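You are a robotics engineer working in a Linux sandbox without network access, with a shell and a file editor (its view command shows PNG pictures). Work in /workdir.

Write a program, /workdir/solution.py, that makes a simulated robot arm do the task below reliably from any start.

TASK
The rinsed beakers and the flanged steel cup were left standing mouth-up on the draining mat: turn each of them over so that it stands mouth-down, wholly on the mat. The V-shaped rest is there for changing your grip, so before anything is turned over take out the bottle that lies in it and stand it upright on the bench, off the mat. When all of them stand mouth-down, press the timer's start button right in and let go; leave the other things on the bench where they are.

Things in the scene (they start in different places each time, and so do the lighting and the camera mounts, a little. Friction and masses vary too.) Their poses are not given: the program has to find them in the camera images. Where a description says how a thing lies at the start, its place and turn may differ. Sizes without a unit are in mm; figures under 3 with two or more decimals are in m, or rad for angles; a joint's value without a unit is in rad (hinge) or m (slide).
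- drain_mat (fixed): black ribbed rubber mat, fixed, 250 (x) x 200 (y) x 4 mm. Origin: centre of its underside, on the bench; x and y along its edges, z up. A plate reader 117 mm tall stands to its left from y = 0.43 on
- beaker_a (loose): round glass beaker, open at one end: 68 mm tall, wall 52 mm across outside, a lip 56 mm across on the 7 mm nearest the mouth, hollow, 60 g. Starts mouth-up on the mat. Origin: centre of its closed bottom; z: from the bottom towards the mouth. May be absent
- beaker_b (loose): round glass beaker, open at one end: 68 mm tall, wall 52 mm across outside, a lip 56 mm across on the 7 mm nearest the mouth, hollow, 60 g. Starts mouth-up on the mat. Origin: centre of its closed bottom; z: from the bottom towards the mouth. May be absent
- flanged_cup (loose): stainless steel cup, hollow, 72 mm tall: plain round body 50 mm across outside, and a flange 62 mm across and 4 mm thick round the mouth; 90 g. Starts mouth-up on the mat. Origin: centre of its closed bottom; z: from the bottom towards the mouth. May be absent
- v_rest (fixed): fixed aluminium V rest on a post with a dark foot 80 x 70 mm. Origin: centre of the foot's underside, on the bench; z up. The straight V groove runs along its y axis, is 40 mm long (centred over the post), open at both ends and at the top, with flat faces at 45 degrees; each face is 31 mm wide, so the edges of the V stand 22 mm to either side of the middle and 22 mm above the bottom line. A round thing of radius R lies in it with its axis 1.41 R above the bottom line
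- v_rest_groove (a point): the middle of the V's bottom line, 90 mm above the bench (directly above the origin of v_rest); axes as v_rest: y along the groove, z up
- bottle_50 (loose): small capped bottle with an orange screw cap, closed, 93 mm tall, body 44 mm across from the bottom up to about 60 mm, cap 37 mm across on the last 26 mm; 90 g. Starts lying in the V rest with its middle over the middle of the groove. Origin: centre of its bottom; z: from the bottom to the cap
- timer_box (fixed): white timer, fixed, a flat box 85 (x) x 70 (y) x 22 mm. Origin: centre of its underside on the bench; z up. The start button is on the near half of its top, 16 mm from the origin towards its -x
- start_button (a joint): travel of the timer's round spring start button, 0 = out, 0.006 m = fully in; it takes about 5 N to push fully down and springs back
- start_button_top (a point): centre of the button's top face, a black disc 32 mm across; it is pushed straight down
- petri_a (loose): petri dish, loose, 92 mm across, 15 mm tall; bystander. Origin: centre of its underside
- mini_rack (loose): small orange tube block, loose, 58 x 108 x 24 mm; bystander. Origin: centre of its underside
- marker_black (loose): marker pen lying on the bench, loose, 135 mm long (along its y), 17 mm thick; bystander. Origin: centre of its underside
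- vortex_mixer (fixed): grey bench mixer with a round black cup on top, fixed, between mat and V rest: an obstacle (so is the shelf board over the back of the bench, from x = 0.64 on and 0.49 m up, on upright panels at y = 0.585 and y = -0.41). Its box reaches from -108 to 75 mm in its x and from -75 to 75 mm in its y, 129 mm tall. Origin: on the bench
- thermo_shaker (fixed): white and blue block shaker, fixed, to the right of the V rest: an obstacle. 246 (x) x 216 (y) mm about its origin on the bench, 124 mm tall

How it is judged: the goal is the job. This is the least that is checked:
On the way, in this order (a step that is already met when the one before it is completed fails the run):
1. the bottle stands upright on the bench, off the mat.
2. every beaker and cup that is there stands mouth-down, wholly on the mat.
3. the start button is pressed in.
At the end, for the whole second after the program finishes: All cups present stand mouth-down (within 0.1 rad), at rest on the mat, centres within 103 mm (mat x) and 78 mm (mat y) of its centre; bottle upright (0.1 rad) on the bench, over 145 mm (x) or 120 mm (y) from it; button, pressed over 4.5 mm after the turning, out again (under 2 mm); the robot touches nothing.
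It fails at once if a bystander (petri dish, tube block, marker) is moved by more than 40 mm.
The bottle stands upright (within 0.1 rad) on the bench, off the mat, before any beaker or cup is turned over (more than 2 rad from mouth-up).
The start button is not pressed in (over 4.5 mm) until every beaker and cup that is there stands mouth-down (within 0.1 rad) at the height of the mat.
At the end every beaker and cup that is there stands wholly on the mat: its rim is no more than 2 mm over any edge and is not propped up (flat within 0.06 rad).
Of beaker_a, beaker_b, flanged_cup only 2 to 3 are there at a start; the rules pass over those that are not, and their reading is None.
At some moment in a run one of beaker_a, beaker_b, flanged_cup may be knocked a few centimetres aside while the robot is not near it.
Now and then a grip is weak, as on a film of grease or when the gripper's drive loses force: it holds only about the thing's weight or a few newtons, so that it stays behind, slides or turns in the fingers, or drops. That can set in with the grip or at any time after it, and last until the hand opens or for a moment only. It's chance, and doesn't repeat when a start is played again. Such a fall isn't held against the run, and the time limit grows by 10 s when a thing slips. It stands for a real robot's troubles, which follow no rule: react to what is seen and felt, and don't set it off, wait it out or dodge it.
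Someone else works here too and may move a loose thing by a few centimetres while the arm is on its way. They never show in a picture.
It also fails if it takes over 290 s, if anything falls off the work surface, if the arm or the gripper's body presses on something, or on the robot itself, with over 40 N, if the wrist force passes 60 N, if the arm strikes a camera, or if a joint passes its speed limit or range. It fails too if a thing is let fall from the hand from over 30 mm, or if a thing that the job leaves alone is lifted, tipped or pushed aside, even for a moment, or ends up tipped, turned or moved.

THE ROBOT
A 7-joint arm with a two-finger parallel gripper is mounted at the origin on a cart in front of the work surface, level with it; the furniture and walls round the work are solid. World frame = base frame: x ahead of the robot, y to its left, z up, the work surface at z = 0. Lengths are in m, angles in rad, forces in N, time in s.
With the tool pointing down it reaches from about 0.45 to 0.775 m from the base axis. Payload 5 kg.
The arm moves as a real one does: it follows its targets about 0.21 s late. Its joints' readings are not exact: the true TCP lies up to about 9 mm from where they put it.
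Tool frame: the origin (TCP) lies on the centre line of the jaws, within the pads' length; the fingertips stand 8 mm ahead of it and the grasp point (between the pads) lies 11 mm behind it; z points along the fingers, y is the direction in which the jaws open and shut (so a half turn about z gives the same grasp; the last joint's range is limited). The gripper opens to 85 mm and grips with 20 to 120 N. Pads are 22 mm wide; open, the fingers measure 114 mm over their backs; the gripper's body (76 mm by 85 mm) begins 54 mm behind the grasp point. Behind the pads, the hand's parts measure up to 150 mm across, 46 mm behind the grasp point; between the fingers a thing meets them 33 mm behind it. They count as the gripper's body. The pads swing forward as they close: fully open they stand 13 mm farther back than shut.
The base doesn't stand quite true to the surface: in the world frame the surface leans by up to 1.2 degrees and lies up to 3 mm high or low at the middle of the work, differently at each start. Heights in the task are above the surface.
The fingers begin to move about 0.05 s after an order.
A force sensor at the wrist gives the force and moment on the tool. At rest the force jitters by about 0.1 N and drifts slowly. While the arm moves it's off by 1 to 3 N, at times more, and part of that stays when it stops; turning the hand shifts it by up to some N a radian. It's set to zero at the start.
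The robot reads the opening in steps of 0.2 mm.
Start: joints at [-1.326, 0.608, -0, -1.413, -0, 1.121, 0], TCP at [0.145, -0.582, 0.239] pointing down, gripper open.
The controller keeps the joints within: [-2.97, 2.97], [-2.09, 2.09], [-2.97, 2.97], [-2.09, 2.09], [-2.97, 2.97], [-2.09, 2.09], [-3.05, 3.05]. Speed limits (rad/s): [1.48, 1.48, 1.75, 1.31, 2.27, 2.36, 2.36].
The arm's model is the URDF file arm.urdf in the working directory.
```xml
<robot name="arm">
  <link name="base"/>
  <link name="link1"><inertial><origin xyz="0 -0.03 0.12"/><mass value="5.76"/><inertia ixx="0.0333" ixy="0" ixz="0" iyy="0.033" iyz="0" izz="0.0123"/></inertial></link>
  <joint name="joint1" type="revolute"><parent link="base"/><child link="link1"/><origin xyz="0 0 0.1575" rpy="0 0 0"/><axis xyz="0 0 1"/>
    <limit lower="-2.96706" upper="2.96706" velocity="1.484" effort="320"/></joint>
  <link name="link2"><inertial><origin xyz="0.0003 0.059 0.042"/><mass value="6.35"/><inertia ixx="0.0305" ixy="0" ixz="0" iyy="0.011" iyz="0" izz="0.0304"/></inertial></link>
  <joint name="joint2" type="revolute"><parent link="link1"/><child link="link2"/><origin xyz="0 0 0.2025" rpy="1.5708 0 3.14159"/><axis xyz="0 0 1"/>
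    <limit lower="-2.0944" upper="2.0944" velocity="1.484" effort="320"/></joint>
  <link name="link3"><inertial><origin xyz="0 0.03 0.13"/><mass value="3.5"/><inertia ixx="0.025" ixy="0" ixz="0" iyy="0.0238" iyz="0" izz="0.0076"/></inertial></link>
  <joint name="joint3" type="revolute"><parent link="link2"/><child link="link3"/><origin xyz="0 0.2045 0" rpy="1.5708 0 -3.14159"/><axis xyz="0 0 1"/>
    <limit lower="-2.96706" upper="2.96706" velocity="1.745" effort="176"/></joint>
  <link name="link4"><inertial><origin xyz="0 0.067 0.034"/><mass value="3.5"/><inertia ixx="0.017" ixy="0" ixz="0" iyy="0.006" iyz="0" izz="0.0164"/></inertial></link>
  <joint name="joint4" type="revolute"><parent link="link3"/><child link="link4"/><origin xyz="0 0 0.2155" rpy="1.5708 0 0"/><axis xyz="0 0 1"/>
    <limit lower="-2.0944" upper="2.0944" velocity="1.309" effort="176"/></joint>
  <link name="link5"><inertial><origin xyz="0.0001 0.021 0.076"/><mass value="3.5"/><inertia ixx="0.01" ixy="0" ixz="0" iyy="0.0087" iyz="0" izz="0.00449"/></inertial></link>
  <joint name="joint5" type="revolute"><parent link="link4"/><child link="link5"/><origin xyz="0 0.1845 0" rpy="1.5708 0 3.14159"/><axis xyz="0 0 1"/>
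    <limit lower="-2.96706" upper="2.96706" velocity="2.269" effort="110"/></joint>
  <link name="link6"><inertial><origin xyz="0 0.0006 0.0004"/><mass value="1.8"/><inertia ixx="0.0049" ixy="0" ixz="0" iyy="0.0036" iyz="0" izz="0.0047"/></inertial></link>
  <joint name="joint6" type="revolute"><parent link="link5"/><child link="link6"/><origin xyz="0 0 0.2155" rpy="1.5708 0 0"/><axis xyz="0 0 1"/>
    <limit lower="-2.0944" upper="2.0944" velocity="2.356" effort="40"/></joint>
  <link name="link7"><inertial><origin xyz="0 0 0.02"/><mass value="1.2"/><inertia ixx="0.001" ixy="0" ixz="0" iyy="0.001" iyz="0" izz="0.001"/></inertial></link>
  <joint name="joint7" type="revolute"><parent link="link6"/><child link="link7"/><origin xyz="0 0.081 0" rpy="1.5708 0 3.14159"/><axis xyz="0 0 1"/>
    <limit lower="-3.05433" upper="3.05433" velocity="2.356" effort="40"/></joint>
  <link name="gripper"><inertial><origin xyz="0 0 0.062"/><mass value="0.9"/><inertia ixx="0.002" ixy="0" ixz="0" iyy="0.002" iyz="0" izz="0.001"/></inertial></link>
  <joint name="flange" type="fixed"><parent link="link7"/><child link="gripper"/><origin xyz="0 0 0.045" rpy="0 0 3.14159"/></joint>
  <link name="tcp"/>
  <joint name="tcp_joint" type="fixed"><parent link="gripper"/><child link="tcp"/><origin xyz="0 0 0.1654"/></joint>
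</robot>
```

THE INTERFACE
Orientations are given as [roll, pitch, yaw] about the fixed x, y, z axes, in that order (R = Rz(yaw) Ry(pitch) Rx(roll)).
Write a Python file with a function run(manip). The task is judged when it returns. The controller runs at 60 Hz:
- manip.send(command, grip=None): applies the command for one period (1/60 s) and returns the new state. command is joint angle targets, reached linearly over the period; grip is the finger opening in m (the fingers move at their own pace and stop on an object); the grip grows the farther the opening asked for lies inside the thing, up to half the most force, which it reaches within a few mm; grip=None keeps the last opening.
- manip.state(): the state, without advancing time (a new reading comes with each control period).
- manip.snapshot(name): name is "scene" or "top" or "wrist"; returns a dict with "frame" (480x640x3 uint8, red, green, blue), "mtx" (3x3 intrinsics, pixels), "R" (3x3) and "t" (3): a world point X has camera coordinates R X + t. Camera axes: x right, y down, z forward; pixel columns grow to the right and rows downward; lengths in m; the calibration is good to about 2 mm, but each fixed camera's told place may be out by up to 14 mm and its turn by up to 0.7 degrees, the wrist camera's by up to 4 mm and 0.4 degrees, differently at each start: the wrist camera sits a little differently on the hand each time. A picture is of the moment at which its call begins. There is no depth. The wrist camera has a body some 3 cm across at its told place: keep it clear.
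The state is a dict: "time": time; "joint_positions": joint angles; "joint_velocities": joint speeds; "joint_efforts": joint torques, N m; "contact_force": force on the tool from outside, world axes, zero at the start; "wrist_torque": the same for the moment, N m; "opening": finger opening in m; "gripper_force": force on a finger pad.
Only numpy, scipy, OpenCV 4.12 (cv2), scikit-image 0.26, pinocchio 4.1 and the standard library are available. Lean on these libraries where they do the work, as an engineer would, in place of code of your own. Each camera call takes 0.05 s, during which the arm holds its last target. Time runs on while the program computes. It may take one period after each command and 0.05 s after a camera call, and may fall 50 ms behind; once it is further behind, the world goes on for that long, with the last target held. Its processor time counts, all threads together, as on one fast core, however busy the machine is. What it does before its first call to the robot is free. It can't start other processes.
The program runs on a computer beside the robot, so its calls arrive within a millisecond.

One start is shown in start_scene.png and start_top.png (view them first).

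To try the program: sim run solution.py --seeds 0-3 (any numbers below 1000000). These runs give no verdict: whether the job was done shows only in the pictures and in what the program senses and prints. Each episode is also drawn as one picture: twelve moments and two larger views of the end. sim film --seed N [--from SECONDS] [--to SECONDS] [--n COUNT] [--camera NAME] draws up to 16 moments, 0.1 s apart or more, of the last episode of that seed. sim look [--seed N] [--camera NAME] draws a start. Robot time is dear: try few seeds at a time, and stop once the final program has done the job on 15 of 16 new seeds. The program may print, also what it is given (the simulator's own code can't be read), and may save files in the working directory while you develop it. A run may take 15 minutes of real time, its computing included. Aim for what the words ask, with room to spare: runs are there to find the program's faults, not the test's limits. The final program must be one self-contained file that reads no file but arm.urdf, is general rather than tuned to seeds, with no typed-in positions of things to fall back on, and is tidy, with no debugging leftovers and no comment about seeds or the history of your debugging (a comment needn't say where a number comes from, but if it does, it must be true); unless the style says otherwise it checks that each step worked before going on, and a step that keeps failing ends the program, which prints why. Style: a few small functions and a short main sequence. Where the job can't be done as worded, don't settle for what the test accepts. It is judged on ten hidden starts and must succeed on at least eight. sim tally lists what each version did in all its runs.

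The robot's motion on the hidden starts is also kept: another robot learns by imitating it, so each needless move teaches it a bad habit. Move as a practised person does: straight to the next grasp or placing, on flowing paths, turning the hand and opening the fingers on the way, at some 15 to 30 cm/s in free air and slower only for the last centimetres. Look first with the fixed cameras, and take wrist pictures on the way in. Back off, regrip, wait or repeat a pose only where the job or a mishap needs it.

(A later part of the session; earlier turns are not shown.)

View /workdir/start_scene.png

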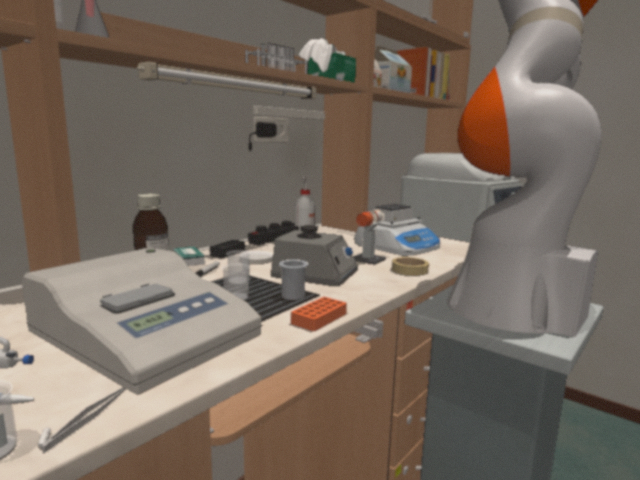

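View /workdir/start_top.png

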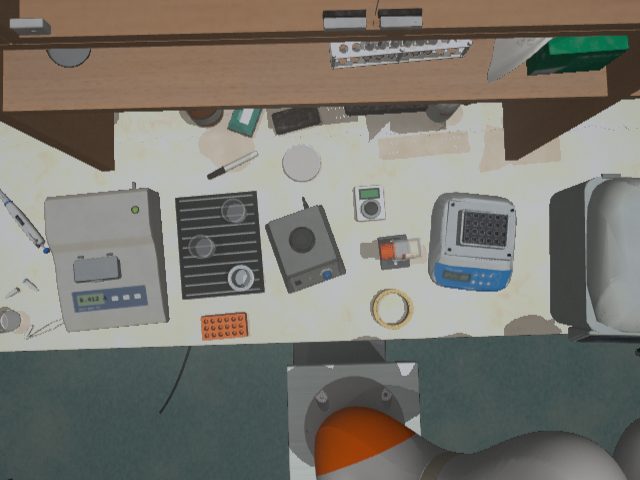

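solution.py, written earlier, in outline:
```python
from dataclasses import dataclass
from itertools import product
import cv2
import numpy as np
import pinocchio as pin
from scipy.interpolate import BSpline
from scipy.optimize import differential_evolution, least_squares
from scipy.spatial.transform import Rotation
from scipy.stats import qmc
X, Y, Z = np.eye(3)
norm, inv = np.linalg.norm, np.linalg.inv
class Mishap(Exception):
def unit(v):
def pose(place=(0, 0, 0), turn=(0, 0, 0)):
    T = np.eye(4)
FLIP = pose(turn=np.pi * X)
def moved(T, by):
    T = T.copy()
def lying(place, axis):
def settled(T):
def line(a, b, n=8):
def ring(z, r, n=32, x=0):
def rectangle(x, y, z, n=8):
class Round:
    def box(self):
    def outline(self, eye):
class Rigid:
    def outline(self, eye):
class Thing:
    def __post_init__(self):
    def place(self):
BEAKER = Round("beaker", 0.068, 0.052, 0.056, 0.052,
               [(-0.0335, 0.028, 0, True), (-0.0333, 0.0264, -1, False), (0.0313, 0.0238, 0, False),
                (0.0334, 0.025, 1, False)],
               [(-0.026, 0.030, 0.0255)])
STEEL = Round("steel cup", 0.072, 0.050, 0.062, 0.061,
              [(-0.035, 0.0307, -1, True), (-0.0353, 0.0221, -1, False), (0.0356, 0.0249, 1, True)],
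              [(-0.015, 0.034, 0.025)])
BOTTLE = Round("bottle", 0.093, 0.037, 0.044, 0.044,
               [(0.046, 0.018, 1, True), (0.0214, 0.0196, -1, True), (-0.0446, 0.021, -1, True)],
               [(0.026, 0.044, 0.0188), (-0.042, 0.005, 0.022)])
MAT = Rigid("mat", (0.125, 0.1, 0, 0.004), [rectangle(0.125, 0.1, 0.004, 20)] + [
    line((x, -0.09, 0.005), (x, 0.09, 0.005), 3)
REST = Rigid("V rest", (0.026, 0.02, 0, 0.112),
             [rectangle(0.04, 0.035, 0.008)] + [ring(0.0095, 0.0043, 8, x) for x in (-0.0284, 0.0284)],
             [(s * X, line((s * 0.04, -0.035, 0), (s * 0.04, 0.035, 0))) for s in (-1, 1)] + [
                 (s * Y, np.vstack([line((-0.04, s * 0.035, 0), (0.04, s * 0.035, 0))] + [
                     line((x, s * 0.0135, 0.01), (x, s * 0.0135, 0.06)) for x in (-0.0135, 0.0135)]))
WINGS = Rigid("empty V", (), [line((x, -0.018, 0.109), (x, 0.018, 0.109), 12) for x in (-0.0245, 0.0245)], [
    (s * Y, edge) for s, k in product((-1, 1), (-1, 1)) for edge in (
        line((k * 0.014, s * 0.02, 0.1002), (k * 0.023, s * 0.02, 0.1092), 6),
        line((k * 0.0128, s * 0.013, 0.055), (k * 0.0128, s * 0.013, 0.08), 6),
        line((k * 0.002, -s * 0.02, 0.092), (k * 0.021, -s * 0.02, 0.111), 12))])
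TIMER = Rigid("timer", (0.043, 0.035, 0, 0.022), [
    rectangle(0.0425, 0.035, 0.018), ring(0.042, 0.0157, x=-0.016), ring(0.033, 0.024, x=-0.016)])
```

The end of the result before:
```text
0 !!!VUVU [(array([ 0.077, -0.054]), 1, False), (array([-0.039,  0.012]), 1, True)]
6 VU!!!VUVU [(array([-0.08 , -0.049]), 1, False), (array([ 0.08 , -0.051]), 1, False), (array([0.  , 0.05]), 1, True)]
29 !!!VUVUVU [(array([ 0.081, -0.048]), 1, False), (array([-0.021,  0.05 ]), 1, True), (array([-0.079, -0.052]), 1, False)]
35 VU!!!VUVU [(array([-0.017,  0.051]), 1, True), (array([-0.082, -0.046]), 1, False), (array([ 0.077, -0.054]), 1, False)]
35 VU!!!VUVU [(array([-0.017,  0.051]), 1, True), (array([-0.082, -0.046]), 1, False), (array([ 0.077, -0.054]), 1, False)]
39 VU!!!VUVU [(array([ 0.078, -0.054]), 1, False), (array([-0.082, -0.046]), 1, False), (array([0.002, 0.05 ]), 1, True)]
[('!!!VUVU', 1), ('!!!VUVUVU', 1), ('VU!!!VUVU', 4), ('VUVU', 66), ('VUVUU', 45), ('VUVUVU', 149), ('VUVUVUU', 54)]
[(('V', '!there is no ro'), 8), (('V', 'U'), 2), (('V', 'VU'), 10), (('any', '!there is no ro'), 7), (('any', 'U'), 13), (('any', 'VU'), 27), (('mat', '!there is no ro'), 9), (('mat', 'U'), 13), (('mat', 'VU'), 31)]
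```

```bash
cd /workdir && cat > lietest.py <<'EOF'
# development only: lays things gently on their sides and makes the program forget where
import sys, numpy as np
sys.path.insert(0,'/workdir')
import solution as S, devrun
def run(manip):
    rng=np.random.default_rng(int(abs(manip.snapshot('top')['t'].sum())*1e6)%10000)
    put=S.put_down; count=[0]; chosen={1,int(rng.choice([4,5])),int(rng.choice([8,9]))}
    def put_down(arm,bench,item):
        count[0]+=1
        if count[0] not in chosen: return put(arm,bench,item)
        for _ in range(300):
            c=np.r_[rng.uniform(.38,.68),rng.uniform(-.25,.40),0]
            c[2]=bench.mat.place[2]+item.shape.girth/2+.004*bench.on_mat(c,0); a=rng.uniform(0,6.28); T=S.lying(c,np.array([np.cos(a),np.sin(a),0]))
            if not bench.on_mat(c,.035) and (bench.on_mat(c,-.04) or bench.first.bare((c*[1,1,0]-bench.correction)[None])[0]<.05): continue
            if S.distances(c,[t for t in bench.obstacles(item,bench.mat) if t.shape.name!='bench']).min()<.06: continue
            cost,place,_=S.best_pose(arm,bench,item,T[None],[0],arm.grip)
            if cost<8: break
        else: print('no spot'); return put(arm,bench,item)
        arm.travel(S.hover(place@arm.grip),bench.obstacles(item)); arm.enter(S.moved(place@arm.grip,.012*S.Z)); arm.press_down(.024,4)
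        arm.load=None; arm.set_fingers(item.shape.wide+S.PLAY); item.lost=True
        print('TEST laid',item.shape.name,round(arm.state['time'],1),place[:3,3].round(3),place[:3,2].round(2))
        raise S.Mishap('test')
    S.put_down=put_down
    devrun.run(manip)
EOF
sim run lietest.py --seeds 109-111
```

```text
seed 109: ran (70.8 s, 1.08 s of it while the program computed)
  peaks (forces smoothed over 0.04 s; joint_speed as a share of its limit): {'wrist_N': 33.66, 'joint_speed': 0.69}
  printed:
    no spot
    no spot
    done
    saved 4556
seed 110: ran (60.49 s, 1.74 s of it while the program computed)
  peaks (forces smoothed over 0.04 s; joint_speed as a share of its limit): {'wrist_N': 21.07, 'joint_speed': 0.7}; upsets: ['flanged_cup knocked at 51.2 s']
  printed:
    no spot
    TEST laid beaker 40.0 [0.547 0.308 0.03 ] [ 0.79 -0.61  0.  ]
    beaker: test
    timer: the place is out of reach
    timer: the place is out of reach
    timer: the place is out of reach
    timer: the place is out of reach
    timer: the place is out of reach
    timer: the place is out of reach
    timer: the place is out of reach
    stopped: things keep going wrong with the timer
    saved 1609
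seed 111: ran (75.67 s, 4.0 s of it while the program computed)
  peaks (forces smoothed over 0.04 s; joint_speed as a share of its limit): {'wrist_N': 15.04, 'joint_speed': 0.7}; upsets: ['beaker_a knocked at 13.3 s']
  printed:
    TEST laid bottle 9.2 [ 0.652 -0.16   0.028] [-0.96  0.29  0.  ]
    bottle: test
    TEST laid beaker 51.9 [0.389 0.374 0.031] [-0.01  1.    0.  ]
    beaker: test
    beaker: it is not where it should be
    beaker: the place is out of reach
    beaker: the place is out of reach
    beaker: the place is out of reach
    beaker: the place is out of reach
    beaker: the place is out of reach
    stopped: things keep going wrong with the beaker
    saved 2897
seed 109 drawn, picture: /workdir/pics/film_49_109.png
seed 110 drawn, picture: /workdir/pics/film_49_110.png
seed 111 drawn, picture: /workdir/pics/film_49_111.png
3 run
```

```bash
cd /workdir && python rep.py 1609 39 70 | cut -c1-130; python rep.py 2897 9 40 | cut -c1-130; python rep.py 2897 51 80 | cut -c1-130
```

View /workdir/o.png

```text
 39.71 press_down out True
 40.01 put_down MISHAP test
 44.61    #14 top bottle 0.73 d [ 3.3 -3.5  0. ] rot [0. 0. 0.] at [452.4 -51.2  45.8]
 44.61    #14 top steel cup 0.69 d [0.  0.6 0. ] rot [0. 0. 0.] at [383.4 260.4  38.9]
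 44.61    #15 top beaker 0.64 d [ 4.1 10.1  0. ] rot [0.  0.  0.4] at [453.7 363.   27.8]
 44.61    #1 top beaker 0.67 d [0.1 0.3 0. ] rot [ 0.  0. -0.] at [423.2 365.4  28. ]
 44.61    #15 top beaker 0.71 d [-27.9  15.7   0. ] rot [ 0.  -0.  -1.5] at [385.6 317.2  27.8]
 44.61    #1 top beaker 0.60 d [-0.2  0.3  0. ] rot [ 0.  0. -0.] at [354.9 319.5  28. ]
 44.61    #15 top beaker 0.46 d [10.4 -6.8  0. ] rot [ 0.  -0.  -1.7] at [447.5 -98.7  27.8]
 44.61    #1 top beaker 0.06 d [ 0. -0.  0.] rot [ 0. -0.  0.] at [416.9 -96.7  28. ]
 44.61    #15 top beaker 0.63 d [ 6.3 15.6  0. ] rot [0.  0.  5.5] at [550.2 312.3  27.8]
 44.61    #1 top beaker 0.09 d [0. 0. 0.] rot [ 0.  0. -0.] at [519.6 314.4  28. ]
 44.61    #15 top beaker 0.53 d [-4.  15.3  0. ] rot [ 0.  -0.  -0.2] at [551.7 -86.  131.3]
 44.61    #1 top beaker 0.51 d [0.3 0.  0. ] rot [ 0.  0. -0.] at [521.3 -84.  131.5]
 44.61    #15 top beaker 0.56 d [25.8 -9.4  0. ] rot [0.  0.  0.9] at [355.2 178.   35.8]
 44.61    #1 top beaker 0.48 d [-1.6 -0.4  0. ] rot [ 0.  0. -0.] at [323.  179.6  36. ]
 49.24    #16 wrist beaker 0.55 d [ 0.8 -1.8  3.4] rot [ 0.  -0.  -6.1] at [551.  310.5  31.2]
 51.57    #17 wrist beaker 0.56 d [-3.8  3.7 -1.6] rot [ 0.  -0.  -3.1] at [547.2 314.2  29.6]
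 53.32 pick out 
 55.88 check_grip out 0.0014355684177333398
 55.88    #18 wrist beaker 0.52 d [ 2.  -4.5  1. ] rot [-2.6 -1.4  0.1] at [516.2 300.5 106.8]
 55.88    #18 wrist beaker 0.49 d [ 1.9 -3.5  0.1] rot [-2.3 -1.2  0.1] at [516.1 301.5 105.9]
 58.58 press_down out True
 58.88 put_down out 
 58.88 press_button MISHAP the place is out of reach
 58.88 press_button MISHAP the place is out of reach
 58.88 press_button MISHAP the place is out of reach
 58.88 press_button MISHAP the place is out of reach
 58.88 press_button MISHAP the place is out of reach
 58.88 press_button MISHAP the place is out of reach
 58.88 press_button MISHAP the place is out of reach
 58.88    #19 wrist beaker 0.51 d [ 3.  -6.2  1. ] rot [0. 0. 0.] at [487.1 353.4  38.7]
peaks [(np.float64(10.37), [-6.0, -0.0, 22.0]), (np.float64(16.53), [-12.0, 6.0, 20.0]), (np.float64(21.17), [-13.0, 11.0, 25.0]),
  9.21 put_down MISHAP test
 12.99    #3 top beaker 0.70 d [0.  0.1 0. ] rot [0. 0. 0.] at [530.6 250.3  46.3]
 12.99    #3 top beaker 0.69 d [-0.1 -0.2  0. ] rot [0. 0. 0.] at [442.5 342.8  46.3]
 12.99    #4 top bottle 0.43 d [-0.7  2.7  0. ] rot [ 0.  -0.  -0.8] at [430.3 -99.  127.5]
 12.99    #1 top bottle 0.53 d [-0.2 -0.8  0. ] rot [ 0.  0. -0.] at [ 427.4 -106.2  121.1]
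 12.99    #4 top bottle 0.59 d [11.4 11.9  0. ] rot [0.  0.  0.2] at [ 652.1 -166.5   30.3]
 12.99    #1 top bottle 0.07 d [-0.1 -0.1  0. ] rot [ 0. -0.  0.] at [ 649.3 -172.9   24. ]
 12.99    #4 top bottle 0.43 d [-0.7  2.7  0. ] rot [ 0.  -0.  -0.8] at [430.3 -99.  127.5]
 12.99    #1 top bottle 0.53 d [-0.2 -0.8  0. ] rot [ 0.  0. -0.] at [ 427.4 -106.2  121.1]
 12.99    #4 top bottle 0.35 d [ -7.5 -19.1   0. ] rot [ 0.  -0.  -0.5] at [ 718.  -100.5   30.3]
 12.99    #1 top bottle 0.28 d [-0.6 -1.7  0. ] rot [ 0.  0. -0.] at [ 714.7 -108.5   24. ]
 16.48    #5 wrist bottle 0.70 d [-0.4  0.  -4.3] rot [ 0.  -0.  -2.9] at [ 651.7 -166.4   26. ]
 18.73    #6 wrist bottle 0.70 d [-0.7  1.5  4.1] rot [0.  0.  1.7] at [ 651.  -164.9   30.1]
 20.53 pick out 
 23.40 check_grip out 0.00168183979649271
 23.40    #7 wrist bottle 0.57 d [ 0.6 -0.2 -1.4] rot [ 0.6  0.4 -0. ] at [589.5 -97.5 125.8]
 23.40    #7 wrist bottle 0.52 d [-0.5  0.7 -0.1] rot [ 1.3  1.  -0.1] at [588.4 -96.7 127.1]
 26.20 press_down out True
 26.50 put_down out 
 26.50    #8 wrist bottle 0.61 d [ 0.   1.5 -0.6] rot [0. 0. 0.] at [ 622.7 -142.1   52.3]
 29.00    #10 top bottle 0.69 d [ 1.9 -4.7  0. ] rot [0. 0. 0.] at [ 624.6 -146.8   52.3]
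 29.00    #10 top beaker 0.70 d [-0.  0.  0.] rot [0. 0. 0.] at [530.6 250.3  46.3]
 29.00    #10 top beaker 0.66 d [-14. -48.   0.] rot [0. 0. 0.] at [428.5 294.8  46.3]
 29.00    #9 wrist beaker 0.66 d [ 0.   7.7 -3.2] rot [0. 0. 0.] at [530.7 258.1  43.2]
 29.00    #9 wrist steel cup 0.48 d [-0.5  6.2  0.5] rot [0. 0. 0.] at [530.1 256.5  46.9]
 30.77 pick out 
 33.77 check_grip out 0.0011251326681628085
 33.77    #11 wrist beaker 0.63 d [ 0.2  1.  -0.7] rot [-0.8 -0.2  0. ] at [ 444. -143.  219.]
 33.77    #11 wrist empty V 0.78 d [-0.6 -1.5 -1.5] rot [ 0.  0. -0.] at [ 430.4 -103.2    4.8]
 35.20 press_down out True
 35.50 put_down out 
 35.50    #12 top bottle 0.74 d [0.2 7.6 0. ] rot [0. 0. 0.] at [ 624.8 -139.3   52.3]
 35.50    #12 top beaker 0.67 d [-0.  -0.1  0. ] rot [0. 0. 0.] at [428.5 302.4  43.2]
 37.52    #13 wrist beaker 0.59 d [0.6 1.9 1.2] rot [ 0.  0. -0.] at [ 430.9 -101.3  132.8]
 39.23 pick out 
peaks [(np.float64(8.96), [-10.0, 2.0, 14.0]), (np.float64(26.25), [-3.0, 3.0, 18.0]), (np.float64(30.65), [-4.0, 5.0, 12.0]), (np
 51.62 press_down out True
 51.92 put_down MISHAP test
 56.48    #18 top bottle 0.74 d [-3.3  1.6  0. ] rot [0. 0. 0.] at [ 621.2 -137.5   52.3]
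 56.48    #18 top beaker 0.73 d [-0.3 -0.   0. ] rot [0. 0. 0.] at [534.6 265.5  39. ]
 56.48    #19 top beaker 0.70 d [-4.7 -0.5  0. ] rot [0.  0.  1.1] at [421.2 302.7  29.5]
 56.48    #1 top beaker 0.71 d [-0.  -0.1  0. ] rot [ 0.  0. -0.] at [421.1 287.8  28. ]
 56.48    #19 top beaker 0.70 d [10.  11.6  0. ] rot [0. 0. 1.] at [442.6 374.7  29.5]
 56.48    #1 top beaker 0.61 d [-0.7 -0.5  0. ] rot [ 0. -0.  0.] at [441.8 359.4  28. ]
 56.48    #19 top beaker 0.55 d [-3.6 24.9  0. ] rot [ 0.  -0.  -0.7] at [426.8 -78.3 131.6]
 56.48    #1 top beaker 0.51 d [ 0.  -0.3  0. ] rot [ 0.  0. -0.] at [426.7 -93.5 130.1]
 56.48    #19 top beaker 0.55 d [-8.3 30.   0. ] rot [0. 0. 3.] at [ 620.2 -154.    29.5]
 56.48    #1 top beaker 0.26 d [-0.7 -0.3  0. ] rot [ 0.  0. -0.] at [ 619.3 -169.1   28. ]
 56.48    #19 top beaker 0.59 d [-1.6 28.1  0. ] rot [ 0.  -0.  -1.4] at [604.4 259.   29.5]
 56.48    #1 top beaker 0.54 d [-0.  -0.3  0. ] rot [ 0. -0.  0.] at [604.3 243.9  28. ]
 61.39    #20 wrist beaker 0.59 d [-11.9   2.   -1.2] rot [0.  0.  0.8] at [430.7 376.7  28.3]
 63.02 pick MISHAP it is not where it should be
 63.02    #21 wrist beaker 0.27 d [ 2.4 -0.5 -2.4] rot [ 0. -0. -1.] at [433.1 376.2  25.9]
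 67.22 search MISHAP the place is out of reach
 67.22    #22 top bottle 0.75 d [ 0.5 -0.5  0. ] rot [0. 0. 0.] at [ 621.7 -138.    52.3]
 67.22    #22 top beaker 0.73 d [ 0.2 -0.   0. ] rot [0. 0. 0.] at [534.8 265.4  39. ]
 67.22    #23 top beaker 0.69 d [11.8 -0.5  0. ] rot [0.  0.  1.1] at [442.6 376.2  29.5]
 67.22    #1 top beaker 0.60 d [-0.8 -0.1  0. ] rot [ 0.  0. -0.] at [441.6 361.3  28. ]
 67.22    #23 top beaker 0.69 d [ 9.9 11.6  0. ] rot [0. 0. 1.] at [442.6 374.8  29.5]
 67.22    #1 top beaker 0.61 d [-0.6 -0.5  0. ] rot [ 0. -0.  0.] at [441.8 359.4  28. ]
 67.22    #23 top beaker 0.56 d [-4.9 24.5  0. ] rot [ 0. -0. -2.] at [425.5 -78.7 131.6]
 67.22    #1 top beaker 0.51 d [-0.  -0.4  0. ] rot [ 0.  0. -0.] at [425.4 -93.9 130.1]
 67.22    #23 top beaker 0.57 d [-4.5 29.3  0. ] rot [0.  0.  1.3] at [ 615.6 -149.9   29.5]
 67.22    #1 top beaker 0.27 d [-0.7 -0.6  0. ] rot [ 0.  0. -0.] at [ 614.7 -165.3   28. ]
 67.22    #23 top beaker 0.59 d [-1.5 28.1  0. ] rot [ 0.  -0.  -1.4] at [604.4 259.   29.5]
 67.22    #1 top beaker 0.54 d [-0.  -0.3  0. ] rot [ 0.  0. -0.] at [604.2 243.8  28. ]
 68.81 search MISHAP the place is out of reach
 68.81    #24 top bottle 0.75 d [0. 0. 0.] rot [0. 0. 0.] at [ 621.7 -138.    52.3]
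 68.81    #24 top beaker 0.73 d [0. 0. 0.] rot [0. 0. 0.] at [534.8 265.5  39. ]
 68.81    #25 top beaker 0.70 d [11.9 -0.7  0. ] rot [0.  0.  1.1] at [442.6 376.   29.5]
 68.81    #1 top beaker 0.60 d [-0.8 -0.1  0. ] rot [ 0. -0.  0.] at [441.7 361.1  28. ]
 68.81    #25 top beaker 0.69 d [10.1 11.6  0. ] rot [0. 0. 1.] at [442.6 374.7  29.5]
 68.81    #1 top beaker 0.61 d [-0.6 -0.5  0. ] rot [ 0. -0.  0.] at [441.8 359.4  28. ]
 68.81    #25 top beaker 0.55 d [-4.8 24.5  0. ] rot [ 0. -0. -2.] at [425.6 -78.7 131.6]
 68.81    #1 top beaker 0.51 d [-0.1 -0.4  0. ] rot [ 0.  0. -0.] at [425.4 -93.9 130.1]
 68.81    #25 top beaker 0.59 d [-1.6 28.1  0. ] rot [ 0.  -0.  -1.4] at [604.4 259.   29.5]
 68.81    #1 top beaker 0.54 d [-0.  -0.2  0. ] rot [ 0.  0. -0.] at [604.2 244.   28. ]
 70.39 search MISHAP the place is out of reach
 70.39    #26 top bottle 0.75 d [-0.1 -0.   0. ] rot [0. 0. 0.] at [ 621.6 -138.    52.3]
 70.39    #26 top beaker 0.73 d [-0.2  0.   0. ] rot [0. 0. 0.] at [534.5 265.5  39. ]
 70.39    #27 top beaker 0.70 d [11.8 -2.   0. ] rot [0. 0. 1.] at [442.6 374.7  29.5]
 70.39    #1 top beaker 0.61 d [-0.6 -0.5  0. ] rot [ 0. -0.  0.] at [441.8 359.4  28. ]
 70.39    #27 top beaker 0.69 d [10.  11.5  0. ] rot [0. 0. 1.] at [442.6 374.6  29.5]
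 70.39    #1 top beaker 0.61 d [-0.6 -0.4  0. ] rot [ 0. -0.  0.] at [441.8 359.5  28. ]
 70.39    #27 top beaker 0.56 d [-4.9 24.5  0. ] rot [ 0. -0. -2.] at [425.5 -78.7 131.6]
 70.39    #1 top beaker 0.51 d [-0.  -0.4  0. ] rot [ 0.  0. -0.] at [425.3 -93.9 130.1]
 70.39    #27 top beaker 0.59 d [-1.7 28.1  0. ] rot [ 0.  -0.  -1.4] at [604.4 259.   29.5]
 70.39    #1 top beaker 0.54 d [-0.  -0.3  0. ] rot [ 0.  0. -0.] at [604.2 243.9  28. ]
 72.03 search MISHAP the place is out of reach
 72.03    #28 top bottle 0.75 d [0.1 0.  0. ] rot [0. 0. 0.] at [ 621.6 -138.    52.3]
 72.03    #28 top beaker 0.73 d [-0.  -0.2  0. ] rot [0. 0. 0.] at [534.5 265.3  39. ]
 72.03    #29 top beaker 0.70 d [11.8 -2.1  0. ] rot [0. 0. 1.] at [442.6 374.6  29.5]
 72.03    #1 top beaker 0.61 d [-0.6 -0.4  0. ] rot [ 0.  0. -0.] at [441.8 359.4  28. ]
 72.03    #29 top beaker 0.70 d [ 9.9 11.4  0. ] rot [0. 0. 1.] at [442.7 374.5  29.5]
 72.03    #1 top beaker 0.61 d [-0.6 -0.4  0. ] rot [ 0.  0. -0.] at [441.9 359.3  28. ]
 72.03    #29 top beaker 0.54 d [-8.1 23.7  0. ] rot [0. 0. 0.] at [422.3 -79.5 131.6]
 72.03    #1 top beaker 0.54 d [-0.3 -0.4  0. ] rot [ 0.  0. -0.] at [421.8 -94.7 130.1]
 72.03    #29 top beaker 0.58 d [-2.1 28.2  0. ] rot [ 0.  -0.  -1.4] at [604.4 259.   29.5]
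 72.03    #1 top beaker 0.54 d [ 0.  -0.3  0. ] rot [ 0. -0.  0.] at [604.3 243.9  28. ]
 73.64 search MISHAP the place is out of reach
 73.64    #30 top bottle 0.75 d [-0.5  0.2  0. ] rot [0. 0. 0.] at [ 621.2 -137.8   52.3]
 73.64    #30 top beaker 0.73 d [0.2 0.2 0. ] rot [0. 0. 0.] at [534.8 265.5  39. ]
 73.64    #31 top beaker 0.70 d [11.9 -2.1  0. ] rot [0.  0.  1.1] at [442.6 374.6  29.5]
 73.64    #1 top beaker 0.61 d [-0.6 -0.5  0. ] rot [ 0.  0. -0.] at [441.9 359.3  28. ]
 73.64    #31 top beaker 0.69 d [10.2 11.5  0. ] rot [0. 0. 1.] at [442.6 374.7  29.5]
 73.64    #1 top beaker 0.61 d [-0.5 -0.4  0. ] rot [ 0.  0. -0.] at [441.9 359.5  28. ]
 73.64    #31 top beaker 0.56 d [-4.9 24.5  0. ] rot [ 0. -0. -2.] at [425.5 -78.7 131.6]
 73.64    #1 top beaker 0.51 d [ 0.  -0.3  0. ] rot [ 0.  0. -0.] at [425.4 -93.9 130.1]
 73.64    #31 top beaker 0.59 d [-1.8 28.2  0. ] rot [ 0.  -0.  -1.4] at [604.3 259.   29.5]
 73.64    #1 top beaker 0.54 d [ 0.1 -0.3  0. ] rot [ 0.  0. -0.] at [604.2 243.9  28. ]
peaks [(np.float64(8.96), [-10.0, 2.0, 14.0]), (np.float64(26.25), [-3.0, 3.0, 18.0]), (np.float64(30.65), [-4.0, 5.0, 12.0]), (np
```

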